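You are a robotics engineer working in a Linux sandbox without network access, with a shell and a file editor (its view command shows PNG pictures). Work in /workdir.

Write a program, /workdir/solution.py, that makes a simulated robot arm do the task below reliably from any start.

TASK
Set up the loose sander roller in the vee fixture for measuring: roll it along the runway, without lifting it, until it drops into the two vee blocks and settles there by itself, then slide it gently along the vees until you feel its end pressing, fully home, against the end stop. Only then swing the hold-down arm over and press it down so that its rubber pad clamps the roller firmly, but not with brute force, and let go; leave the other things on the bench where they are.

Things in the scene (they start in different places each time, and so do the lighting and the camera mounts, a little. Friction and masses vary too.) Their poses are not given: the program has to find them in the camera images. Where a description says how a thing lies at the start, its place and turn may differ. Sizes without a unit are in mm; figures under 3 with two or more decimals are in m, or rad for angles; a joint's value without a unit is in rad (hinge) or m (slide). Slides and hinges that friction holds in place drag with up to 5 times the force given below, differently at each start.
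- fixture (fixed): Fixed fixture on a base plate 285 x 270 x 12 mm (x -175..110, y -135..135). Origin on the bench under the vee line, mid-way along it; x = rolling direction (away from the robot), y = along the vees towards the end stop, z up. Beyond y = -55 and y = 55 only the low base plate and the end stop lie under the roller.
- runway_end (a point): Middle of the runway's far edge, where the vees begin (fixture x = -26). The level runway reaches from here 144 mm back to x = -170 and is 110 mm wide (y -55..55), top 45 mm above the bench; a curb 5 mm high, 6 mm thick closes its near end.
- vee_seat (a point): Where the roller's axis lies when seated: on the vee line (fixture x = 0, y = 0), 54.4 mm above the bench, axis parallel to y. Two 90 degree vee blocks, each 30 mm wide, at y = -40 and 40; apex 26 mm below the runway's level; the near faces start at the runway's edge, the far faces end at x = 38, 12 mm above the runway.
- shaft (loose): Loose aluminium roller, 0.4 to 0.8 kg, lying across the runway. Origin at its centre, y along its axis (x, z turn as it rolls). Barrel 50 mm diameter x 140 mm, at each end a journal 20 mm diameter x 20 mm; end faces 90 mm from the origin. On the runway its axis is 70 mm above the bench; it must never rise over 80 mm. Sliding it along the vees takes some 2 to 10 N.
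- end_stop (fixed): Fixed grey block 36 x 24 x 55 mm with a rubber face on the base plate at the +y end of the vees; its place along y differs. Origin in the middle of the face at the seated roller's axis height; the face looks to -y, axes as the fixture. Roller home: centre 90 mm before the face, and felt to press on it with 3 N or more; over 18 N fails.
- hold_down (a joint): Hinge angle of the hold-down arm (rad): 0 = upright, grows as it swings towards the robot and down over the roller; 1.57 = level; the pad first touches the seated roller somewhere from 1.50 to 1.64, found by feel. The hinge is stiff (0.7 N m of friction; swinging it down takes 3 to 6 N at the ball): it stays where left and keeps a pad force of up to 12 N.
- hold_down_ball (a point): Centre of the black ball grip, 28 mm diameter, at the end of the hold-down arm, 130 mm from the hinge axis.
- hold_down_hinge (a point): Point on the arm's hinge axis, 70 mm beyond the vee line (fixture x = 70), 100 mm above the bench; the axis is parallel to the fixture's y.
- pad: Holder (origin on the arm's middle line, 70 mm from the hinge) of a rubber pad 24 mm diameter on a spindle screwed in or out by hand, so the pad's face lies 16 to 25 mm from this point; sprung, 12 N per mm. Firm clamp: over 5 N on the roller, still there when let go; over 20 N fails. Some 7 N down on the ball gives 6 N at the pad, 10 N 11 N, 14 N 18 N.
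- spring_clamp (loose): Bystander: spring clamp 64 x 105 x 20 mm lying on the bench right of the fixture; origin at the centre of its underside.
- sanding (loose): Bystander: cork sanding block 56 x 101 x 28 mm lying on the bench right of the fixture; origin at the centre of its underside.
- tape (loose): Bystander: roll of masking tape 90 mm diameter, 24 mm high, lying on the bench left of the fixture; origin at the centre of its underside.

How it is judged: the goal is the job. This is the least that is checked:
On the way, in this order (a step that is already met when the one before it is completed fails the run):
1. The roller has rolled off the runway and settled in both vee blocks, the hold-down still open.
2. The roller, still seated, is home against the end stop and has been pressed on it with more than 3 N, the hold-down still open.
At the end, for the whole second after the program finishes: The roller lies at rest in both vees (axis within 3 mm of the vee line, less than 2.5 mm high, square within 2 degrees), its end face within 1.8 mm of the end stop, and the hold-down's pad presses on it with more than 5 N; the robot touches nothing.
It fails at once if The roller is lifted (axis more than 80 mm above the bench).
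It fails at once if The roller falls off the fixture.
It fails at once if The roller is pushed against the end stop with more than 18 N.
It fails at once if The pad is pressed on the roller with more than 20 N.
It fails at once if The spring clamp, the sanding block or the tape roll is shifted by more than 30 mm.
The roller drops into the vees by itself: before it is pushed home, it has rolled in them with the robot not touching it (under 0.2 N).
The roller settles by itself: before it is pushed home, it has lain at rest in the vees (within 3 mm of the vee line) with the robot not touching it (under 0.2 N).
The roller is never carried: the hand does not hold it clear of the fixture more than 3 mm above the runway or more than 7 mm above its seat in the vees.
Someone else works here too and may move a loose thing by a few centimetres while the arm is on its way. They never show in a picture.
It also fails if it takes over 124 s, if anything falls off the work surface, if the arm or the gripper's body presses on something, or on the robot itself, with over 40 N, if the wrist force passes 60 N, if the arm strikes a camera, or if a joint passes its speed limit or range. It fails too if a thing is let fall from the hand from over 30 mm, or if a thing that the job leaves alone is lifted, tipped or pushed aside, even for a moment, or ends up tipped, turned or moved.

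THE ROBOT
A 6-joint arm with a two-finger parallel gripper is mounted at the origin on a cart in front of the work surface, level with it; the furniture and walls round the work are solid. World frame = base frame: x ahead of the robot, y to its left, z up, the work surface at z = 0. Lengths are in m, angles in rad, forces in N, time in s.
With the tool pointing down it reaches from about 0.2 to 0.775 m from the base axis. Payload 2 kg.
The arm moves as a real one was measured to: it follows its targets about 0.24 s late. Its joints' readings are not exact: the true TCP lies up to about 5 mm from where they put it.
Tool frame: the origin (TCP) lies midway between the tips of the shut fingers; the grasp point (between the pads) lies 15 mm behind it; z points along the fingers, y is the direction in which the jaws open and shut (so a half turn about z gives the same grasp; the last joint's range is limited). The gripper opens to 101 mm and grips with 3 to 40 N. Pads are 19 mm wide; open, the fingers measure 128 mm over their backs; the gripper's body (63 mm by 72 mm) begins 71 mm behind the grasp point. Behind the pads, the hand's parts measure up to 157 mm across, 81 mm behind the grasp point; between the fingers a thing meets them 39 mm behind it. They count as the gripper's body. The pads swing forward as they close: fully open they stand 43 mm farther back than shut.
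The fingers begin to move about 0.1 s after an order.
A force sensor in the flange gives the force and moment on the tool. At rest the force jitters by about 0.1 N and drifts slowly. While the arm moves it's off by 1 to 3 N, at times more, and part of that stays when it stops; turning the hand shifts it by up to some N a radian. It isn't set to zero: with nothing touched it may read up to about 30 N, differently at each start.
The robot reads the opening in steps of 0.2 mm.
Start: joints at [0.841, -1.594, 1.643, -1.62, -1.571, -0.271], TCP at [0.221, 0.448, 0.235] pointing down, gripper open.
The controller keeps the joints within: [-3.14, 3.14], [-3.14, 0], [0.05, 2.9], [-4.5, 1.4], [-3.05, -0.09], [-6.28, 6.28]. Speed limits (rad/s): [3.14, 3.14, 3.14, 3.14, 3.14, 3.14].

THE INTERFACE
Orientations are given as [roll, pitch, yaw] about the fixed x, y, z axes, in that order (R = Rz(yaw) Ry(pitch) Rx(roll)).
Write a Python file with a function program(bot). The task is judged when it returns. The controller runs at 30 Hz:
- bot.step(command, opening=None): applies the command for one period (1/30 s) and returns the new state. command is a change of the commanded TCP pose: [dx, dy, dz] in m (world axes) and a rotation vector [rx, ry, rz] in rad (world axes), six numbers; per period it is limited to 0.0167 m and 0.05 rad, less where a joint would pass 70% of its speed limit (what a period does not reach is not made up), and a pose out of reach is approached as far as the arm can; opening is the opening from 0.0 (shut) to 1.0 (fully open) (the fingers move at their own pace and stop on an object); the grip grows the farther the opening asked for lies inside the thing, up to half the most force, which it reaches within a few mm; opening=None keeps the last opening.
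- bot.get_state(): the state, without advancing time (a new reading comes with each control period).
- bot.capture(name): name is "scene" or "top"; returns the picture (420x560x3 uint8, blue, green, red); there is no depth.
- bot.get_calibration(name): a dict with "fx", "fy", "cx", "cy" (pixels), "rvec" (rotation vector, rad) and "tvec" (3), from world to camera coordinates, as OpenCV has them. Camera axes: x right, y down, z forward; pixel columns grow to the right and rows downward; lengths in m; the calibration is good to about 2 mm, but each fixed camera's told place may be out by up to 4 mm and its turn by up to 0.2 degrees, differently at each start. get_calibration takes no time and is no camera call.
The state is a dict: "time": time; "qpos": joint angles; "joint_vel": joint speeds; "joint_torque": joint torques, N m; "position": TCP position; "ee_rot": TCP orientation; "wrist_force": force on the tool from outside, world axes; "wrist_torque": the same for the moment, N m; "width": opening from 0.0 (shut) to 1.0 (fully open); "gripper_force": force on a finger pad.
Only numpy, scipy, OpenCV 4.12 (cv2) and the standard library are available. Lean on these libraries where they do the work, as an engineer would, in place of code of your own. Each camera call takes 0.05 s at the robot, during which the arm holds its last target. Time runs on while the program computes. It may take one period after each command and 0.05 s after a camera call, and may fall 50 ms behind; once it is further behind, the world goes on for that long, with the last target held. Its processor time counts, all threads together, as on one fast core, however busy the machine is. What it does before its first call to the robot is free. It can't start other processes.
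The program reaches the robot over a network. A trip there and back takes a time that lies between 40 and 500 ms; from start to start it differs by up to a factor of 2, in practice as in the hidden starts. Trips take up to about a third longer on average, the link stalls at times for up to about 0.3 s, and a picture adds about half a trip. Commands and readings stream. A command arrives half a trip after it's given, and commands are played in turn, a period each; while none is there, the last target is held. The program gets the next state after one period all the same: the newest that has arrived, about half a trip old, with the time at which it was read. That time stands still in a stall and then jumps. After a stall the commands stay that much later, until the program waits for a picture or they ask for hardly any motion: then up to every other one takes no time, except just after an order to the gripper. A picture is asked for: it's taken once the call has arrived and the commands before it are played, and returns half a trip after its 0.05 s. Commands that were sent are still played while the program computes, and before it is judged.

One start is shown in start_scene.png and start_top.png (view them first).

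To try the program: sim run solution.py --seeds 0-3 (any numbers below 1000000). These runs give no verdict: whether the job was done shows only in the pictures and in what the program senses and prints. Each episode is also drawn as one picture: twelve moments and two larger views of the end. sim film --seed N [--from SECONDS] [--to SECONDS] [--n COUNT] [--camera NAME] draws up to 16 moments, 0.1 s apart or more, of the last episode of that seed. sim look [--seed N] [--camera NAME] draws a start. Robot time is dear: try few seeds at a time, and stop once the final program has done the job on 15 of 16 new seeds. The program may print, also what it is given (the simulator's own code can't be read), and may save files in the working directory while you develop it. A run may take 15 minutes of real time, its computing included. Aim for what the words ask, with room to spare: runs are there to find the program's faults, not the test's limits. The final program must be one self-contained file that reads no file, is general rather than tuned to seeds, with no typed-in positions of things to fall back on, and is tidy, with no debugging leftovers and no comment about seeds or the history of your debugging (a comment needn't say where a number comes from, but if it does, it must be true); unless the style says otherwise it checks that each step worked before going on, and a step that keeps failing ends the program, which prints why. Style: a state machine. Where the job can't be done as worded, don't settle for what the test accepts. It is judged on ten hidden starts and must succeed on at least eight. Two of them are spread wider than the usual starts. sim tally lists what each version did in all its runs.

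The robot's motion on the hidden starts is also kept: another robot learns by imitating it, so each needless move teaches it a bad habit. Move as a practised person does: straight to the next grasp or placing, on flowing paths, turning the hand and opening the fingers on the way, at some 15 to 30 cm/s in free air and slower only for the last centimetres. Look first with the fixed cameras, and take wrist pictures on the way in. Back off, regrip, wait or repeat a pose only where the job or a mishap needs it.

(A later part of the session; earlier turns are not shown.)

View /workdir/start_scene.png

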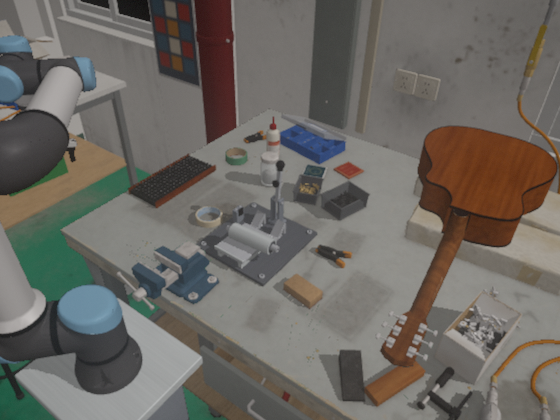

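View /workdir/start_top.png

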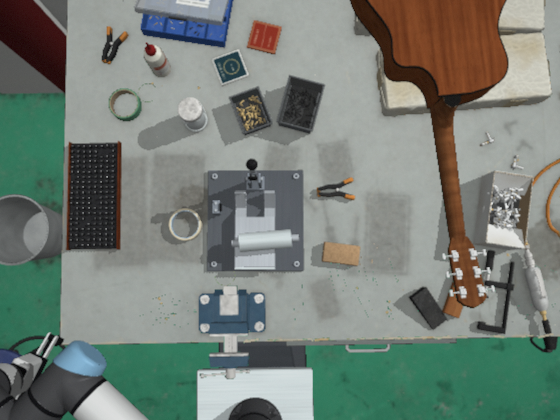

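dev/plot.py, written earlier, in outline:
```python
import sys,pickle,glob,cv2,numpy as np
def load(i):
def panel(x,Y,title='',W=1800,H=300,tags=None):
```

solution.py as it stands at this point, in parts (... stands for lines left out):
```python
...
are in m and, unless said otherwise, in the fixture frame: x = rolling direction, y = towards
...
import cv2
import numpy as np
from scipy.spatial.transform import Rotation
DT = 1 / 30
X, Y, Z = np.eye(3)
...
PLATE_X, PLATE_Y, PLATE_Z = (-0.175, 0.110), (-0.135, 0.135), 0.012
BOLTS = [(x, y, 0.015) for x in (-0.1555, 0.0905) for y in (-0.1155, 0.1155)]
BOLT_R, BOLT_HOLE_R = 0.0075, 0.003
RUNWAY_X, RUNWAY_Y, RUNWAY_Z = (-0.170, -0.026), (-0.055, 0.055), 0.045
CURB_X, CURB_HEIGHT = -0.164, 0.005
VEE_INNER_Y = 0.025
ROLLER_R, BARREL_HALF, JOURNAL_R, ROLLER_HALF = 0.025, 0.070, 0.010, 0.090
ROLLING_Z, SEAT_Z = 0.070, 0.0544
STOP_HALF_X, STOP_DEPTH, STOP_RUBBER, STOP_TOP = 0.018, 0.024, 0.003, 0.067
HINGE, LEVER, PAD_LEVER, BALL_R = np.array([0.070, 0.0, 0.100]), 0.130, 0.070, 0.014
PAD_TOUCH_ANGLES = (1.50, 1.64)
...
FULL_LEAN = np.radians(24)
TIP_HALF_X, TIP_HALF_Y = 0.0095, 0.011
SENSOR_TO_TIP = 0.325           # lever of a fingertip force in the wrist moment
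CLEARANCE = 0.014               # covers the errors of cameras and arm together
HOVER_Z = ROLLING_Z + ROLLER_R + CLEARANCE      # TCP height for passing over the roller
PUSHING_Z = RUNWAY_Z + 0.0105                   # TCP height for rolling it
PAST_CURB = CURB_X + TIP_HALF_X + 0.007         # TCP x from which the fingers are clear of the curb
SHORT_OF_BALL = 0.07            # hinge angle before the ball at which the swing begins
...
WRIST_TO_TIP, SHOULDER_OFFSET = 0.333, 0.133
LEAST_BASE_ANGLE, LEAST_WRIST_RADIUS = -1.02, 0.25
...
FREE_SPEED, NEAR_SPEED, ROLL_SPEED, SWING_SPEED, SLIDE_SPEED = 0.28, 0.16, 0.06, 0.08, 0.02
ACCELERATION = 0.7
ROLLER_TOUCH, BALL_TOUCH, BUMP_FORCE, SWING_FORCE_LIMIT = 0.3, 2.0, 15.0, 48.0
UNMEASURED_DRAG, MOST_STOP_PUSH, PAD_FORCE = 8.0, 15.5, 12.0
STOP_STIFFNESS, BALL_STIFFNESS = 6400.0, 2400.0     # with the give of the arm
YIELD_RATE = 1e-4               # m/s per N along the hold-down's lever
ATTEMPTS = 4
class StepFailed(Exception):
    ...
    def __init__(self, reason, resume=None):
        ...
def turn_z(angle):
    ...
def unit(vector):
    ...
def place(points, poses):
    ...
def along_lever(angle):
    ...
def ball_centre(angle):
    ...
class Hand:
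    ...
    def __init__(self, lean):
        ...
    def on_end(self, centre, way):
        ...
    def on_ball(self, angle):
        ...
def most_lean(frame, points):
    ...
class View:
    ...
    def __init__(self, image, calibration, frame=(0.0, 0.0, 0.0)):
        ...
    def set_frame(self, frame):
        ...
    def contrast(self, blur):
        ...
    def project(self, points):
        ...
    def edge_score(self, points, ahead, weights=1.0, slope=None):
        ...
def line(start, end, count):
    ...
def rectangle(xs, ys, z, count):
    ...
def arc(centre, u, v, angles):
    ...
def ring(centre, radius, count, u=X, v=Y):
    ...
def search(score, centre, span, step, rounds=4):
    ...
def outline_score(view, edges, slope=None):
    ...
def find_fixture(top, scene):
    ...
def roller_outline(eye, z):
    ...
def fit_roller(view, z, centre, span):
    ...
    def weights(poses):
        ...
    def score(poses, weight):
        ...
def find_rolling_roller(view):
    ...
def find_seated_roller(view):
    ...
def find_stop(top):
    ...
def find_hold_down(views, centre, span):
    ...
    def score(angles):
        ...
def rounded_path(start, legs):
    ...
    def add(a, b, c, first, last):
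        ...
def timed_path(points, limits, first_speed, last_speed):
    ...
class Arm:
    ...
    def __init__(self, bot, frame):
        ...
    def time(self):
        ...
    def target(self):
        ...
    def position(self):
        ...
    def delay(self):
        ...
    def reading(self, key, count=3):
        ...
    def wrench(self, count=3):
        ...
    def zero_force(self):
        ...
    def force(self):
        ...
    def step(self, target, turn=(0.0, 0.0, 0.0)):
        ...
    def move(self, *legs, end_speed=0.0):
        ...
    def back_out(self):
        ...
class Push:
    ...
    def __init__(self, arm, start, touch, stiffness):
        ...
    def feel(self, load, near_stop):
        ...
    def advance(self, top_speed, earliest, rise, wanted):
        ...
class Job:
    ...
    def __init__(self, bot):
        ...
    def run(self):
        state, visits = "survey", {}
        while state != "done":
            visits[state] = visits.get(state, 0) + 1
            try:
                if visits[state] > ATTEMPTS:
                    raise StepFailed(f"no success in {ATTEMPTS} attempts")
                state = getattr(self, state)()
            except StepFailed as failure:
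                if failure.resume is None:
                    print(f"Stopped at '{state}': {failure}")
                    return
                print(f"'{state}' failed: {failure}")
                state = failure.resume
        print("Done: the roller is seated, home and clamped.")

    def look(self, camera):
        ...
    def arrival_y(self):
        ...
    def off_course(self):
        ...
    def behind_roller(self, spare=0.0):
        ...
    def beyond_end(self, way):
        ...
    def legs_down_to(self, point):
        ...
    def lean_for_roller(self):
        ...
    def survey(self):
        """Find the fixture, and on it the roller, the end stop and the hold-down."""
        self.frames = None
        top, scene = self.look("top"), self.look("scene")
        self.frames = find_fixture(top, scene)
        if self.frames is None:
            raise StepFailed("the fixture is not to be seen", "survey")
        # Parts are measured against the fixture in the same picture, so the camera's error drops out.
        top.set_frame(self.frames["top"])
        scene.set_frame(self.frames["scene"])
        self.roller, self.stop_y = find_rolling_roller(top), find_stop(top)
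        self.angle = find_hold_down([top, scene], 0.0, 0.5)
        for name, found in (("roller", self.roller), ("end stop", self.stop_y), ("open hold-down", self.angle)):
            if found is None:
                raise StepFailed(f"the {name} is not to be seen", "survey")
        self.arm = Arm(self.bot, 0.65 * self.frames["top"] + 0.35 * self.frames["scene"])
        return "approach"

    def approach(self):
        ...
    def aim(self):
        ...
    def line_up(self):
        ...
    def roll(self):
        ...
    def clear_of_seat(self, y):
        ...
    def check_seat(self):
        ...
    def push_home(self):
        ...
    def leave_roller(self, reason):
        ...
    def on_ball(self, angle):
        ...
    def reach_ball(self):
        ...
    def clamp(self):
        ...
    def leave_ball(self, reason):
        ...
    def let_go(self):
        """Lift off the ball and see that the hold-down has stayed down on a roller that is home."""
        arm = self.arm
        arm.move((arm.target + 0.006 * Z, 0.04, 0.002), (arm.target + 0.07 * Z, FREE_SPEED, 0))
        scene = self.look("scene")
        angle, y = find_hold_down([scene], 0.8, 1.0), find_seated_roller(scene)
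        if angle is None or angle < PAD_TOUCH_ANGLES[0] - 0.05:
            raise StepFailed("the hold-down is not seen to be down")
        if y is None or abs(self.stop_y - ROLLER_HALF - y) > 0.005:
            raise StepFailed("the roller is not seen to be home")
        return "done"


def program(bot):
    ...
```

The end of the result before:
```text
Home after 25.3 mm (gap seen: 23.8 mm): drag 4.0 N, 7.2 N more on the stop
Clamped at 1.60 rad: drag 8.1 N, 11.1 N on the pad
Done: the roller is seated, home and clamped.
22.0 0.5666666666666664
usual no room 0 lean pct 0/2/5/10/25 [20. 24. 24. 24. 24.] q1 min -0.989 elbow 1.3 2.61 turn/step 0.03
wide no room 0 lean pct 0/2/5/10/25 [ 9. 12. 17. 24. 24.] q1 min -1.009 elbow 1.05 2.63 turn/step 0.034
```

```bash
cd /workdir; cat solution.py dev/wrap.py > dev/run.py; sim run dev/run.py --seeds 103 | grep -v printed; (cat solution.py; echo "FULL_LEAN=np.radians(9)"; cat dev/wrap.py) > dev/run.py; sim run dev/run.py --seeds 8 | grep -v printed
cd dev; cat > an14.py <<'E'
from plot import *
sys.path.insert(0,'/workdir');import solution as S
rows=[]
for a in sys.argv[1:]:
    d=load(int(a));h=S.Hand(-d['log'][-1]['ee_rot'][1])
    def F(i):
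        f=d['f']-np.median(d['f'][i-5:i+10],0);m=d['m']-np.median(d['m'][i-5:i+10],0);return np.cross(m,h.axis)/.325+np.outer(f@h.axis,h.axis)
    k=np.isin(d['tag'],['line_up','roll','push_home']);k2=np.isin(d['tag'],['reach_ball','clamp','let_go'])
    f=F(np.flatnonzero(d['tag']=='clamp')[0]);E=d['p']*1e-3-.0095*h.front-S.HINGE
    rows.append(np.hstack([panel(d['t'][k],F(np.flatnonzero(d['tag']=='push_home')[0])[k],W=950,tags=d['tag'][k]),panel(d['t'][k2],np.c_[np.cross(E,f)[:,1]/.13,f[:,1],(f*E).sum(1)/np.linalg.norm(E,axis=1)][k2],'tangential, y, radial',W=950)]))
    P=[cv2.resize(p[2][130:330,190:390],(380,380),interpolation=cv2.INTER_CUBIC) for p in d['pics'][2:7]]
    while len(P)<5:P.append(P[0]*0)
    rows.append(np.hstack(P))
cv2.imwrite('/tmp/a.png',np.vstack(rows))
E
python3 an14.py -2 -1
```

View /tmp/a.png

```text
seed 103: ran (27.3 s, 0.22 s of it while the program computed)
  peaks (forces smoothed over 0.04 s; joint_speed as a share of its limit): {'wrist_N': 12.81, 'joint_speed': 0.33}
    frame [ 530. -179.  144.] scene-top [ -3.  -12.8] roller [-82.8 -22.2  -7.5] stop 85.8 hd 0.130
    relook [-82.8 -22.2  -7.5] arrive -22.7 delay 0.67 lean 17
    seated -0.018500000000000003
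    Home after 15.3 mm (gap seen: 14.3 mm): drag 1.2 N, 7.8 N more on the stop
    Clamped at 1.62 rad: drag 5.5 N, 10.9 N on the pad
    Done: the roller is seated, home and clamped.
    key -0.0828 min q1 -1.01 max elbow 2.30
seed 103 drawn, picture: /workdir/pics/film_37_103.png
1 run
seed 8: ran (34.78 s, 0.29 s of it while the program computed)
  peaks (forces smoothed over 0.04 s; joint_speed as a share of its limit): {'wrist_N': 13.77, 'joint_speed': 0.31}
    frame [643.  35. 114.] scene-top [6.4 2.5] roller [-94.  -35.2 -63.8] stop 89.8 hd -0.050
    relook [-94.5 -36.  -71.3] arrive -40.9 delay 0.80 lean 9
    relook [-94.8 -17.5 -45. ] arrive -20.6 delay 0.62 lean 9
    seated -0.0215
    Home after 22.3 mm (gap seen: 21.3 mm): drag 1.0 N, 7.9 N more on the stop
    Clamped at 1.64 rad: drag 6.2 N, 11.0 N on the pad
    Done: the roller is seated, home and clamped.
    key -0.0709 min q1 -0.51 max elbow 2.16
seed 8 drawn, picture: /workdir/pics/film_38_8.png
1 run
```

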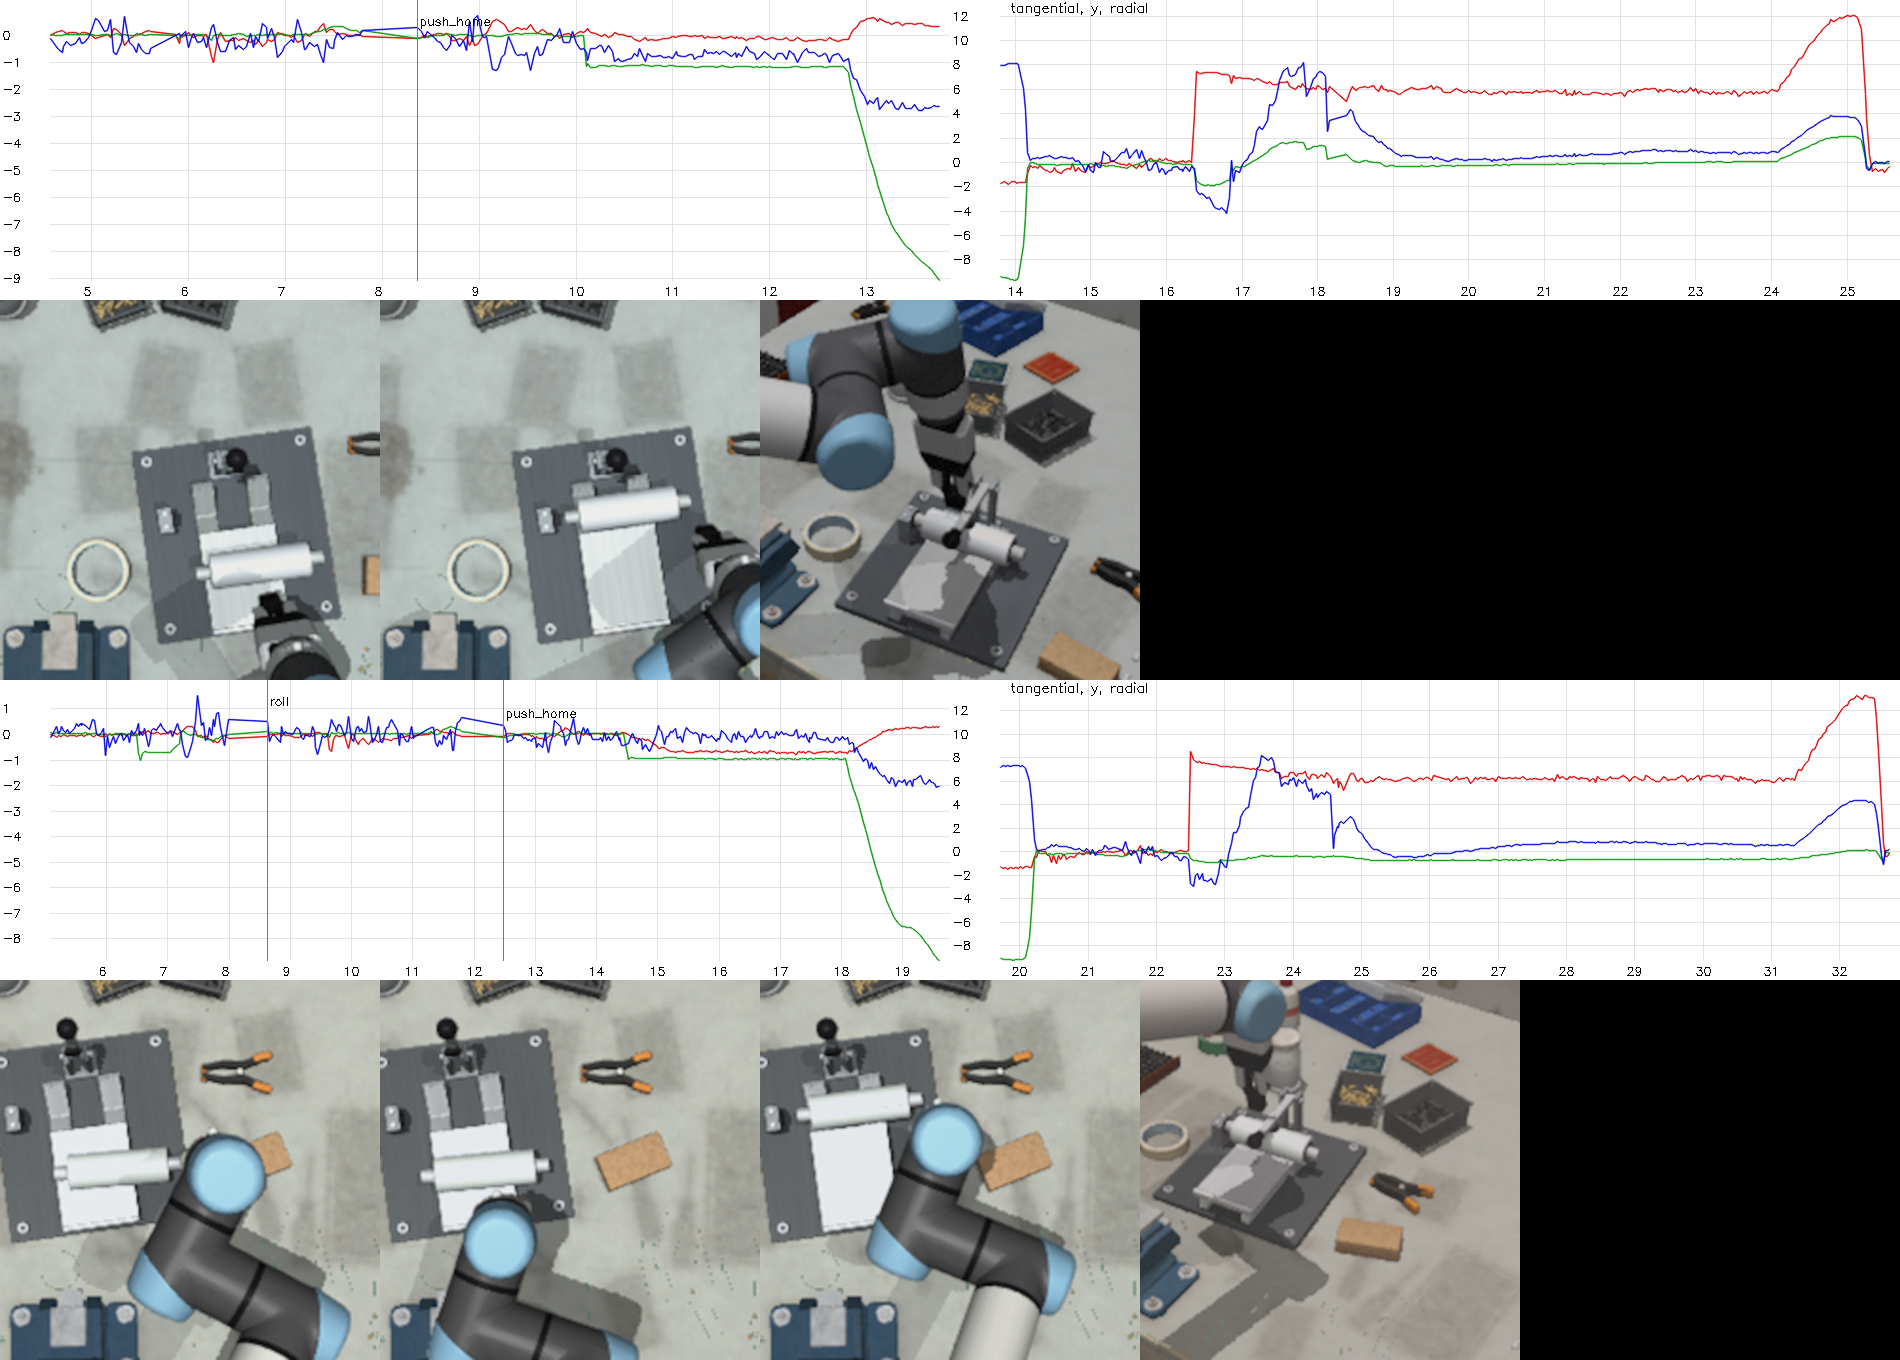

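```bash
cd /workdir; md5sum solution.py; sim run solution.py --seeds 200-207 | grep -v printed
```

```text
e09267ff4bbc9546674c9eaa85177360  solution.py
seed 200: ran (34.7 s, 0.3 s of it while the program computed)
  peaks (forces smoothed over 0.04 s; joint_speed as a share of its limit): {'wrist_N': 13.38, 'joint_speed': 0.28}
    Home after 29.6 mm (gap seen: 29.5 mm): drag 1.5 N, 7.7 N more on the stop
    Clamped at 1.66 rad: drag 5.7 N, 10.8 N on the pad
    Done: the roller is seated, home and clamped.
seed 201: ran (29.91 s, 0.22 s of it while the program computed)
  peaks (forces smoothed over 0.04 s; joint_speed as a share of its limit): {'wrist_N': 12.82, 'joint_speed': 0.25}
    Home after 19.2 mm (gap seen: 17.8 mm): drag 1.5 N, 7.7 N more on the stop
    Clamped at 1.65 rad: drag 6.1 N, 11.1 N on the pad
    Done: the roller is seated, home and clamped.
seed 202: ran (30.78 s, 0.29 s of it while the program computed)
  peaks (forces smoothed over 0.04 s; joint_speed as a share of its limit): {'wrist_N': 13.29, 'joint_speed': 0.25}
    Home after 31.4 mm (gap seen: 30.5 mm): drag 1.1 N, 7.8 N more on the stop
    Clamped at 1.62 rad: drag 4.8 N, 11.1 N on the pad
    Done: the roller is seated, home and clamped.
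seed 203: ran (28.61 s, 0.23 s of it while the program computed)
  peaks (forces smoothed over 0.04 s; joint_speed as a share of its limit): {'wrist_N': 12.64, 'joint_speed': 0.27}
    Home after 35.6 mm (gap seen: 35.0 mm): drag 1.3 N, 7.7 N more on the stop
    Clamped at 1.60 rad: drag 5.7 N, 11.0 N on the pad
    Done: the roller is seated, home and clamped.
seed 204: ran (31.0 s, 0.23 s of it while the program computed)
  peaks (forces smoothed over 0.04 s; joint_speed as a share of its limit): {'wrist_N': 13.47, 'joint_speed': 0.26}
    Home after 12.9 mm (gap seen: 10.8 mm): drag 1.8 N, 7.6 N more on the stop
    Clamped at 1.66 rad: drag 5.9 N, 11.5 N on the pad
    Done: the roller is seated, home and clamped.
seed 205: ran (29.96 s, 0.22 s of it while the program computed)
  peaks (forces smoothed over 0.04 s; joint_speed as a share of its limit): {'wrist_N': 13.29, 'joint_speed': 0.24}
    Home after 18.2 mm (gap seen: 17.8 mm): drag 2.3 N, 7.4 N more on the stop
    Clamped at 1.62 rad: drag 5.7 N, 11.2 N on the pad
    Done: the roller is seated, home and clamped.
seed 206: ran (25.57 s, 0.22 s of it while the program computed)
  peaks (forces smoothed over 0.04 s; joint_speed as a share of its limit): {'wrist_N': 12.66, 'joint_speed': 0.24}
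    Home after 16.2 mm (gap seen: 16.3 mm): drag 1.7 N, 7.6 N more on the stop
    Clamped at 1.57 rad: drag 6.1 N, 10.8 N on the pad
    Stopped at 'let_go': the roller is not seen to be home
seed 207: ran (25.29 s, 0.22 s of it while the program computed)
  peaks (forces smoothed over 0.04 s; joint_speed as a share of its limit): {'wrist_N': 12.36, 'joint_speed': 0.25}
    Home after 21.7 mm (gap seen: 21.0 mm): drag 1.6 N, 7.6 N more on the stop
    Clamped at 1.61 rad: drag 4.8 N, 10.8 N on the pad
    Done: the roller is seated, home and clamped.
seed 200 drawn, picture: /workdir/pics/film_46_200.png
seed 201 drawn, picture: /workdir/pics/film_46_201.png
seed 202 drawn, picture: /workdir/pics/film_46_202.png
seed 203 drawn, picture: /workdir/pics/film_46_203.png
seed 204 drawn, picture: /workdir/pics/film_46_204.png
seed 205 drawn, picture: /workdir/pics/film_46_205.png
seed 206 drawn, picture: /workdir/pics/film_46_206.png
seed 207 drawn, picture: /workdir/pics/film_46_207.png
8 run
```

View /workdir/pics/film_46_206.png

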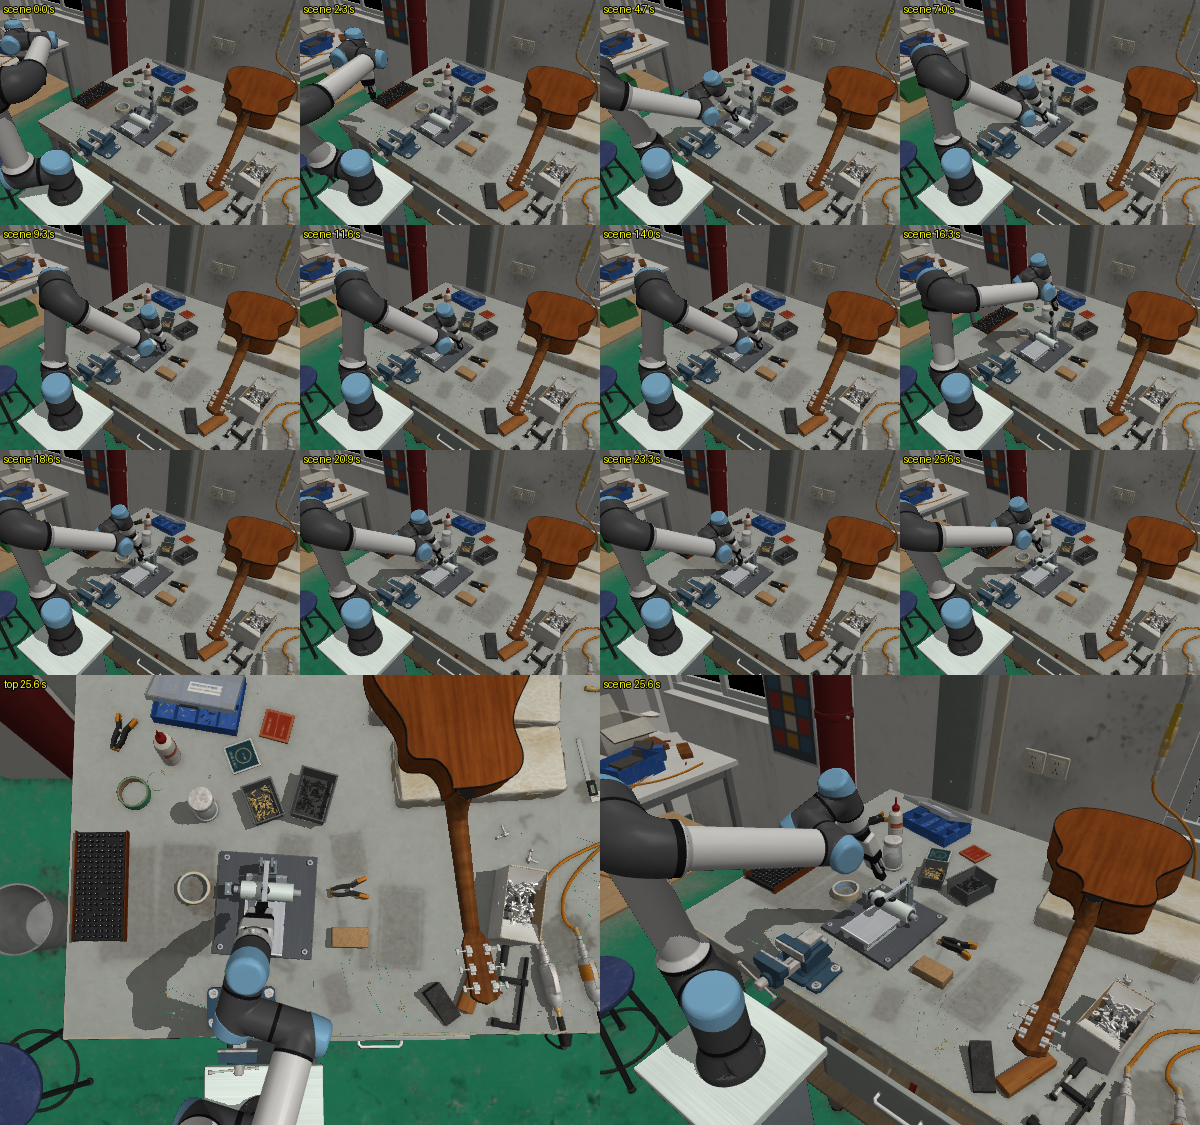

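```bash
cd /workdir; python3 - <<'E'
s=open('solution.py').read()
a=s.index('        scene = self.look("scene")\n        angle, y');b=s.index('        return "done"')
s=s[:a]+'''        top, scene = self.look("top"), self.look("scene")
        angle = find_hold_down([scene], 0.8, 1.0)
        if angle is None or angle < PAD_TOUCH_ANGLES[0] - 0.05:
            raise StepFailed("the hold-down is not seen to be down")
        y = find_seated_roller(top)
        if y is None:       # the wrist may hide it from above
            y = find_seated_roller(scene)
        if y is None or abs(self.stop_y - ROLLER_HALF - y) > 0.004:
            raise StepFailed("the roller is not seen to be home")
'''+s[b:]
s=s.replace('''print("Done: the roller is seated, home and clamped.")''','''print("Done: the roller is seated, home and clamped.")''')
open('solution.py','w').write(s)
E
cat solution.py dev/wrap.py > dev/run.py; sim run dev/run.py --seeds 206 | grep -v printed; cd dev; python3 - <<'E'
from plot import *
sys.path.insert(0,'/workdir');from solution import *
P=load(-1)['pics'];fr=find_fixture(View(*P[0][2:]),View(*P[1][2:]));v=[View(p[2],p[3],fr[p[0]]) for p in P]
print(find_stop(v[0])-.09,[fit_roller(x,SEAT_Z,(0,-.02,0),(0,.04,0)) for x in v[-2:]])
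o=[]
for x,p in zip(v[-2:],P[-2:]):
    c=x.project(np.array([0,0,.06])).astype(int)-50;o.append(cv2.resize(p[2][c[1]:c[1]+100,c[0]:c[0]+100],None,fx=7,fy=7,interpolation=cv2.INTER_CUBIC))
cv2.imwrite('/tmp/a.png',np.hstack(o))
E
```

View /tmp/a.png

```text
seed 206: ran (26.01 s, 0.2 s of it while the program computed)
  peaks (forces smoothed over 0.04 s; joint_speed as a share of its limit): {'wrist_N': 12.72, 'joint_speed': 0.24}
    frame [617. -11. -70.] scene-top [-1.   0.4] roller [-75.  -23.5  63.8] stop 86.0 hd 0.190
    relook [-75.  -23.5  63.8] arrive -20.4 delay 0.56 lean 24
    seated -0.02025
    Home after 16.2 mm (gap seen: 16.3 mm): drag 1.7 N, 7.6 N more on the stop
    Clamped at 1.57 rad: drag 6.2 N, 10.8 N on the pad
    Done: the roller is seated, home and clamped.
    key -0.0989 min q1 -0.62 max elbow 2.41
seed 206 drawn, picture: /workdir/pics/film_47_206.png
1 run
-0.00399999999999999 [(array([ 0.     , -0.00475,  0.     ]), 0.6696762344679748), (array([ 0.   , -0.009,  0.   ]), 0.3360512047424616)]
```

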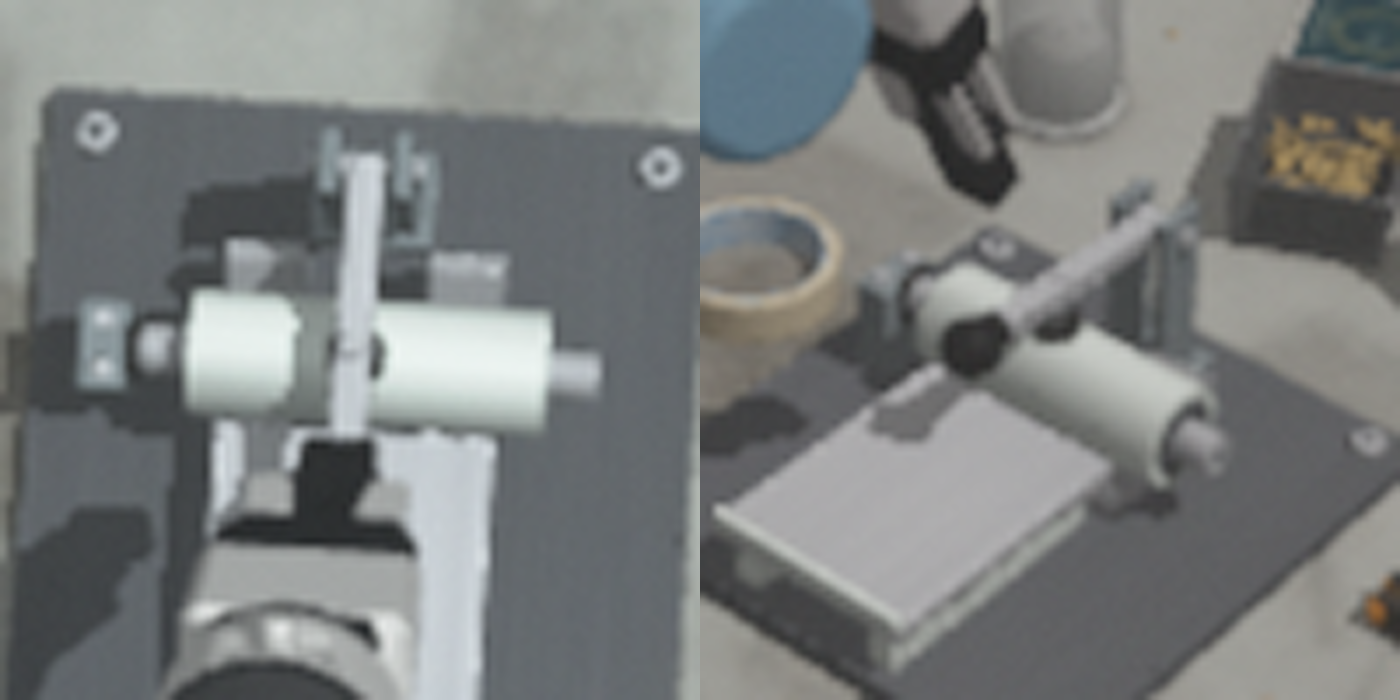

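```bash
cd /workdir; md5sum solution.py; sim run solution.py --seeds 400-407 | grep -v printed
```

```text
3811feca5593761c3f9aab5d08066ba6  solution.py
seed 400: ran (32.79 s, 0.2 s of it while the program computed)
  peaks (forces smoothed over 0.04 s; joint_speed as a share of its limit): {'wrist_N': 13.21, 'joint_speed': 0.27}
    Home after 22.4 mm (gap seen: 21.5 mm): drag 1.8 N, 7.6 N more on the stop
    Clamped at 1.67 rad: drag 6.5 N, 10.9 N on the pad
    Done: the roller is seated, home and clamped.
seed 401: ran (28.51 s, 0.23 s of it while the program computed)
  peaks (forces smoothed over 0.04 s; joint_speed as a share of its limit): {'wrist_N': 13.18, 'joint_speed': 0.26}
    Home after 26.0 mm (gap seen: 25.5 mm): drag 1.7 N, 7.6 N more on the stop
    Clamped at 1.65 rad: drag 6.0 N, 11.1 N on the pad
    Done: the roller is seated, home and clamped.
seed 402: ran (27.62 s, 0.22 s of it while the program computed)
  peaks (forces smoothed over 0.04 s; joint_speed as a share of its limit): {'wrist_N': 13.08, 'joint_speed': 0.24}
    Home after 20.6 mm (gap seen: 20.3 mm): drag 1.2 N, 7.8 N more on the stop
    Clamped at 1.65 rad: drag 6.5 N, 11.0 N on the pad
    Done: the roller is seated, home and clamped.
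seed 403: ran (35.13 s, 0.31 s of it while the program computed)
  peaks (forces smoothed over 0.04 s; joint_speed as a share of its limit): {'wrist_N': 13.52, 'joint_speed': 0.25}
    Home after 25.7 mm (gap seen: 23.8 mm): drag 1.7 N, 7.7 N more on the stop
    Clamped at 1.62 rad: drag 6.1 N, 10.9 N on the pad
    Done: the roller is seated, home and clamped.
seed 404: ran (30.29 s, 0.3 s of it while the program computed)
  peaks (forces smoothed over 0.04 s; joint_speed as a share of its limit): {'wrist_N': 12.75, 'joint_speed': 0.27}
    Home after 22.8 mm (gap seen: 22.5 mm): drag 1.7 N, 7.6 N more on the stop
    Clamped at 1.58 rad: drag 6.5 N, 11.0 N on the pad
    Done: the roller is seated, home and clamped.
seed 405: ran (34.5 s, 0.28 s of it while the program computed)
  peaks (forces smoothed over 0.04 s; joint_speed as a share of its limit): {'wrist_N': 12.71, 'joint_speed': 0.25}
    Home after 28.9 mm (gap seen: 28.3 mm): drag 1.7 N, 7.6 N more on the stop
    Clamped at 1.58 rad: drag 4.9 N, 10.8 N on the pad
    Done: the roller is seated, home and clamped.
seed 406: ran (29.66 s, 0.22 s of it while the program computed)
  peaks (forces smoothed over 0.04 s; joint_speed as a share of its limit): {'wrist_N': 13.39, 'joint_speed': 0.27}
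    Home after 26.2 mm (gap seen: 26.3 mm): drag 1.3 N, 7.7 N more on the stop
    Clamped at 1.60 rad: drag 6.4 N, 11.3 N on the pad
    Done: the roller is seated, home and clamped.
seed 407: ran (30.62 s, 0.31 s of it while the program computed)
  peaks (forces smoothed over 0.04 s; joint_speed as a share of its limit): {'wrist_N': 13.11, 'joint_speed': 0.25}
    Home after 23.3 mm (gap seen: 22.8 mm): drag 2.4 N, 7.4 N more on the stop
    Clamped at 1.57 rad: drag 5.9 N, 10.8 N on the pad
    Done: the roller is seated, home and clamped.
seed 400 drawn, picture: /workdir/pics/film_55_400.png
seed 401 drawn, picture: /workdir/pics/film_55_401.png
seed 402 drawn, picture: /workdir/pics/film_55_402.png
seed 403 drawn, picture: /workdir/pics/film_55_403.png
seed 404 drawn, picture: /workdir/pics/film_55_404.png
seed 405 drawn, picture: /workdir/pics/film_55_405.png
seed 406 drawn, picture: /workdir/pics/film_55_406.png
seed 407 drawn, picture: /workdir/pics/film_55_407.png
8 run
```

```bash
cd /workdir; sim run solution.py --seeds 408-415 | grep -v -e printed -e drawn; python3 - <<'E'
import cv2,glob,numpy as np
T=[]
for s in range(400,416):
    im=cv2.imread(glob.glob(f'pics/film_*_{s}.png')[0]);t=cv2.resize(im[675+130:675+370,130:430],(480,384),interpolation=cv2.INTER_CUBIC);cv2.putText(t,str(s),(5,20),0,.7,(0,255,255),2);T.append(t)
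cv2.imwrite('/tmp/a.png',np.vstack([np.hstack(T[i:i+4]) for i in range(0,16,4)]))
E
sim tally | tail -30
```

View /tmp/a.png

```text
seed 408: ran (30.73 s, 0.23 s of it while the program computed)
  peaks (forces smoothed over 0.04 s; joint_speed as a share of its limit): {'wrist_N': 13.36, 'joint_speed': 0.27}
    Home after 17.3 mm (gap seen: 17.3 mm): drag 1.4 N, 7.7 N more on the stop
    Clamped at 1.62 rad: drag 6.1 N, 10.9 N on the pad
    Done: the roller is seated, home and clamped.
seed 409: ran (25.72 s, 0.23 s of it while the program computed)
  peaks (forces smoothed over 0.04 s; joint_speed as a share of its limit): {'wrist_N': 13.8, 'joint_speed': 0.27}
    Home after 18.4 mm (gap seen: 18.3 mm): drag 1.4 N, 7.7 N more on the stop
    Clamped at 1.58 rad: drag 5.8 N, 10.9 N on the pad
    Done: the roller is seated, home and clamped.
seed 410: ran (30.51 s, 0.23 s of it while the program computed)
  peaks (forces smoothed over 0.04 s; joint_speed as a share of its limit): {'wrist_N': 14.6, 'joint_speed': 0.27}
    Home after 31.6 mm (gap seen: 30.8 mm): drag 2.5 N, 7.4 N more on the stop
    Clamped at 1.67 rad: drag 6.8 N, 11.3 N on the pad
    Done: the roller is seated, home and clamped.
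seed 411: ran (31.63 s, 0.23 s of it while the program computed)
  peaks (forces smoothed over 0.04 s; joint_speed as a share of its limit): {'wrist_N': 13.18, 'joint_speed': 0.25}
    Home after 19.8 mm (gap seen: 19.0 mm): drag 1.2 N, 7.9 N more on the stop
    Clamped at 1.66 rad: drag 5.9 N, 11.2 N on the pad
    Done: the roller is seated, home and clamped.
seed 412: ran (30.9 s, 0.22 s of it while the program computed)
  peaks (forces smoothed over 0.04 s; joint_speed as a share of its limit): {'wrist_N': 13.53, 'joint_speed': 0.27}
    Home after 26.7 mm (gap seen: 24.5 mm): drag 1.4 N, 7.6 N more on the stop
    Clamped at 1.64 rad: drag 6.2 N, 11.0 N on the pad
    Done: the roller is seated, home and clamped.
seed 413: ran (28.71 s, 0.22 s of it while the program computed)
  peaks (forces smoothed over 0.04 s; joint_speed as a share of its limit): {'wrist_N': 12.98, 'joint_speed': 0.24}
    Home after 29.2 mm (gap seen: 28.3 mm): drag 1.9 N, 7.6 N more on the stop
    Clamped at 1.65 rad: drag 6.1 N, 11.1 N on the pad
    Done: the roller is seated, home and clamped.
seed 414: ran (31.81 s, 0.21 s of it while the program computed)
  peaks (forces smoothed over 0.04 s; joint_speed as a share of its limit): {'wrist_N': 13.36, 'joint_speed': 0.26}
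    Home after 40.0 mm (gap seen: 38.8 mm): drag 2.1 N, 7.5 N more on the stop
    Clamped at 1.67 rad: drag 6.3 N, 11.3 N on the pad
    Done: the roller is seated, home and clamped.
seed 415: ran (28.05 s, 0.22 s of it while the program computed)
  peaks (forces smoothed over 0.04 s; joint_speed as a share of its limit): {'wrist_N': 13.36, 'joint_speed': 0.25}
    Home after 29.5 mm (gap seen: 28.3 mm): drag 2.1 N, 7.5 N more on the stop
    Clamped at 1.60 rad: drag 6.1 N, 10.9 N on the pad
    Done: the roller is seated, home and clamped.
8 run
versions 1-2: 9 runs
version 3, dev/run.py: 6 runs, on seeds 0-1,4-7; peak wrist force 14 N, highest fall 4 mm, largest shift of a thing to be left alone 0 mm
version 4, dev/run.py: 2 runs, on seeds 2-3; peak wrist force 19 N, highest fall 4 mm, largest shift of a thing to be left alone 0 mm
version 5, dev/run.py: 6 runs, on seeds 8-13; peak wrist force 16 N, highest fall 4 mm, largest shift of a thing to be left alone 3 mm
version 6, dev/run.py: 3 runs, on seeds 5,8-9; peak wrist force 16 N, highest fall 4 mm, largest shift of a thing to be left alone 0 mm
version 7, dev/run.py: 1 runs, on seeds 4; peak wrist force 14 N, highest fall 4 mm, largest shift of a thing to be left alone 0 mm
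version 8, solution.py: 8 runs, on seeds 100-107; peak wrist force 14 N, highest fall 4 mm, largest shift of a thing to be left alone 0 mm
version 9, dev/run.py: 1 runs, on seeds 103; peak wrist force 1 N, highest fall 0 mm, largest shift of a thing to be left alone 0 mm
version 10, dev/run.py: 1 runs, on seeds 103; peak wrist force 13 N, highest fall 4 mm, largest shift of a thing to be left alone 0 mm
version 11, dev/run.py: 1 runs, on seeds 8; peak wrist force 14 N, highest fall 2 mm, largest shift of a thing to be left alone 0 mm
version 12, solution.py: 8 runs, on seeds 200-207; peak wrist force 14 N, highest fall 4 mm, largest shift of a thing to be left alone 0 mm
version 13, dev/run.py: 1 runs, on seeds 206; peak wrist force 13 N, highest fall 3 mm, largest shift of a thing to be left alone 0 mm
version 14, solution.py as it stands: 16 runs, on seeds 400-415; peak wrist force 15 N, highest fall 5 mm, largest shift of a thing to be left alone 0 mm
```

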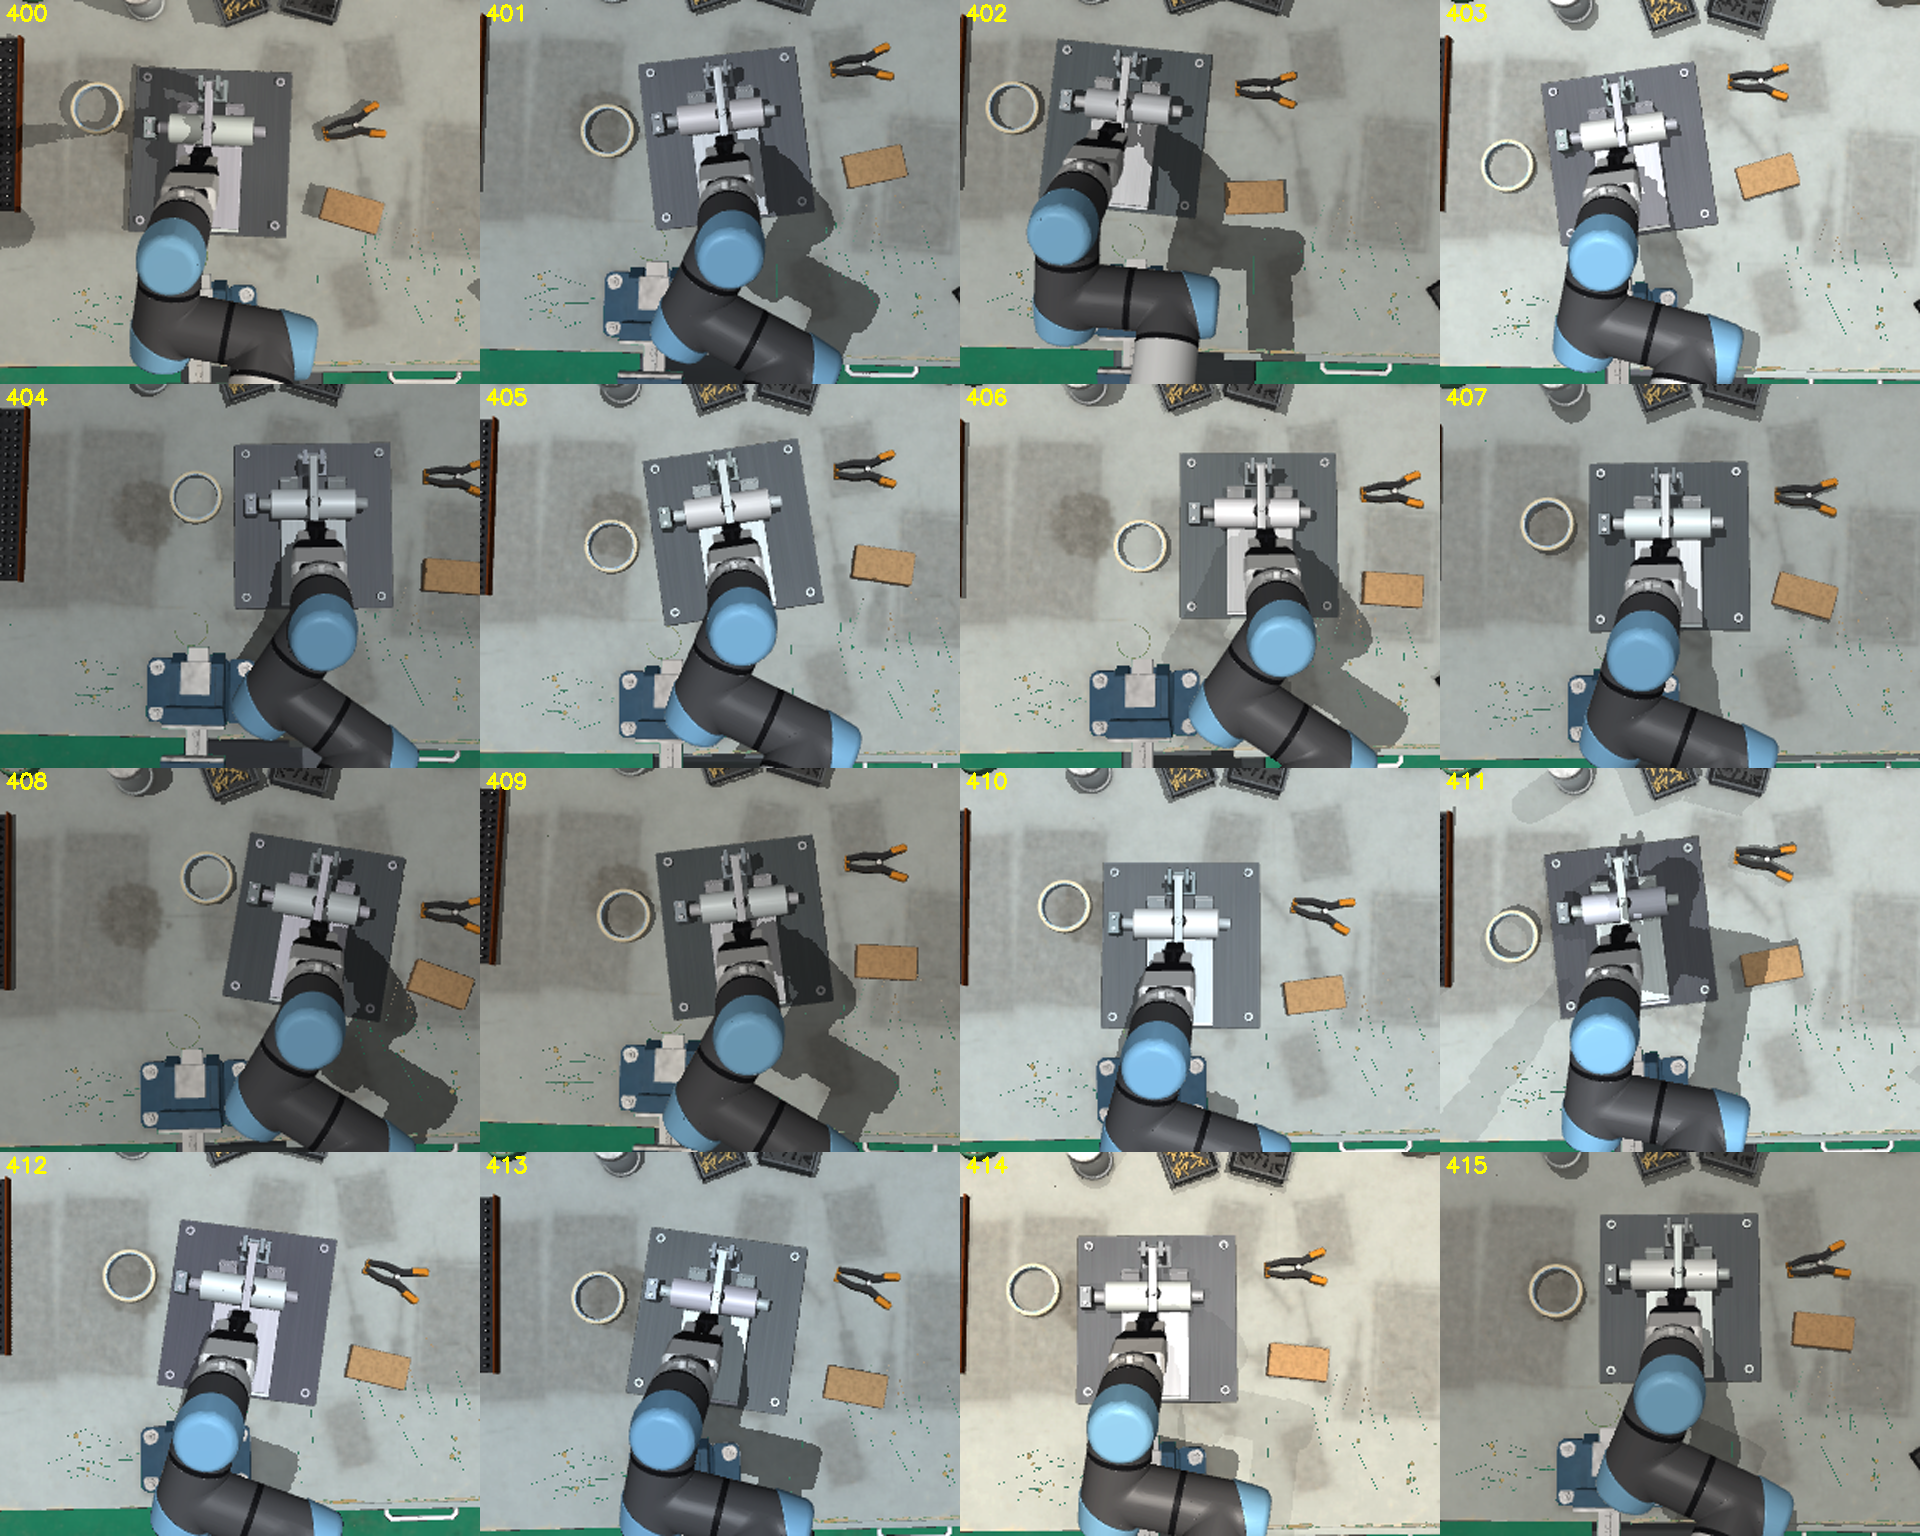

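```bash
cd /workdir; python3 - <<'E'
import re,collections
s=open('solution.py').read();c=collections.Counter(re.findall(r'[A-Za-z_]\w*',s))
print('unused:',[n for n in c if c[n]==1 and (n.isupper() and len(n)>3 or f'def {n}(' in s)], len(s.splitlines()),'lines')
E
grep -n -i "seed\|debug\|open(\|pickle" solution.py; md5sum solution.py; sed -n 1,52p solution.py
```

```text
unused: ['COLOR_BGR2GRAY', 'INTER_CUBIC', 'program'] 712 lines
3811feca5593761c3f9aab5d08066ba6  solution.py
"""Roll the sander roller into the vees, push it home and clamp it with the hold-down.

Everything is done with the shut fingertips, the hand leaning back towards the robot. Lengths
are in m and, unless said otherwise, in the fixture frame: x = rolling direction, y = towards
the end stop, z up.
"""
import cv2
import numpy as np
from scipy.spatial.transform import Rotation

DT = 1 / 30
X, Y, Z = np.eye(3)

# Fixture and roller.
PLATE_X, PLATE_Y, PLATE_Z = (-0.175, 0.110), (-0.135, 0.135), 0.012
BOLTS = [(x, y, 0.015) for x in (-0.1555, 0.0905) for y in (-0.1155, 0.1155)]
BOLT_R, BOLT_HOLE_R = 0.0075, 0.003
RUNWAY_X, RUNWAY_Y, RUNWAY_Z = (-0.170, -0.026), (-0.055, 0.055), 0.045
CURB_X, CURB_HEIGHT = -0.164, 0.005
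VEE_INNER_Y = 0.025
ROLLER_R, BARREL_HALF, JOURNAL_R, ROLLER_HALF = 0.025, 0.070, 0.010, 0.090
ROLLING_Z, SEAT_Z = 0.070, 0.0544
STOP_HALF_X, STOP_DEPTH, STOP_RUBBER, STOP_TOP = 0.018, 0.024, 0.003, 0.067
HINGE, LEVER, PAD_LEVER, BALL_R = np.array([0.070, 0.0, 0.100]), 0.130, 0.070, 0.014
PAD_TOUCH_ANGLES = (1.50, 1.64)

# Hand. Leaning back, the fingers meet the roller below its axis, so that it rolls; upright,
# their friction would lock it and make it skid.
FULL_LEAN = np.radians(24)
TIP_HALF_X, TIP_HALF_Y = 0.0095, 0.011
SENSOR_TO_TIP = 0.325           # lever of a fingertip force in the wrist moment
CLEARANCE = 0.014               # covers the errors of cameras and arm together
HOVER_Z = ROLLING_Z + ROLLER_R + CLEARANCE      # TCP height for passing over the roller
PUSHING_Z = RUNWAY_Z + 0.0105                   # TCP height for rolling it
PAST_CURB = CURB_X + TIP_HALF_X + 0.007         # TCP x from which the fingers are clear of the curb
SHORT_OF_BALL = 0.07            # hinge angle before the ball at which the swing begins

# Arm. With the base turned farther clockwise, the shoulder would swing into the bench vise;
# with the wrist nearer the base axis, the arm would fold too tightly.
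WRIST_TO_TIP, SHOULDER_OFFSET = 0.333, 0.133
LEAST_BASE_ANGLE, LEAST_WRIST_RADIUS = -1.02, 0.25

# Motion (m/s, m/s^2) and forces (N, N/m).
FREE_SPEED, NEAR_SPEED, ROLL_SPEED, SWING_SPEED, SLIDE_SPEED = 0.28, 0.16, 0.06, 0.08, 0.02
ACCELERATION = 0.7
ROLLER_TOUCH, BALL_TOUCH, BUMP_FORCE, SWING_FORCE_LIMIT = 0.3, 2.0, 15.0, 48.0
UNMEASURED_DRAG, MOST_STOP_PUSH, PAD_FORCE = 8.0, 15.5, 12.0
STOP_STIFFNESS, BALL_STIFFNESS = 6400.0, 2400.0     # with the give of the arm
YIELD_RATE = 1e-4               # m/s per N along the hold-down's lever
ATTEMPTS = 4
```

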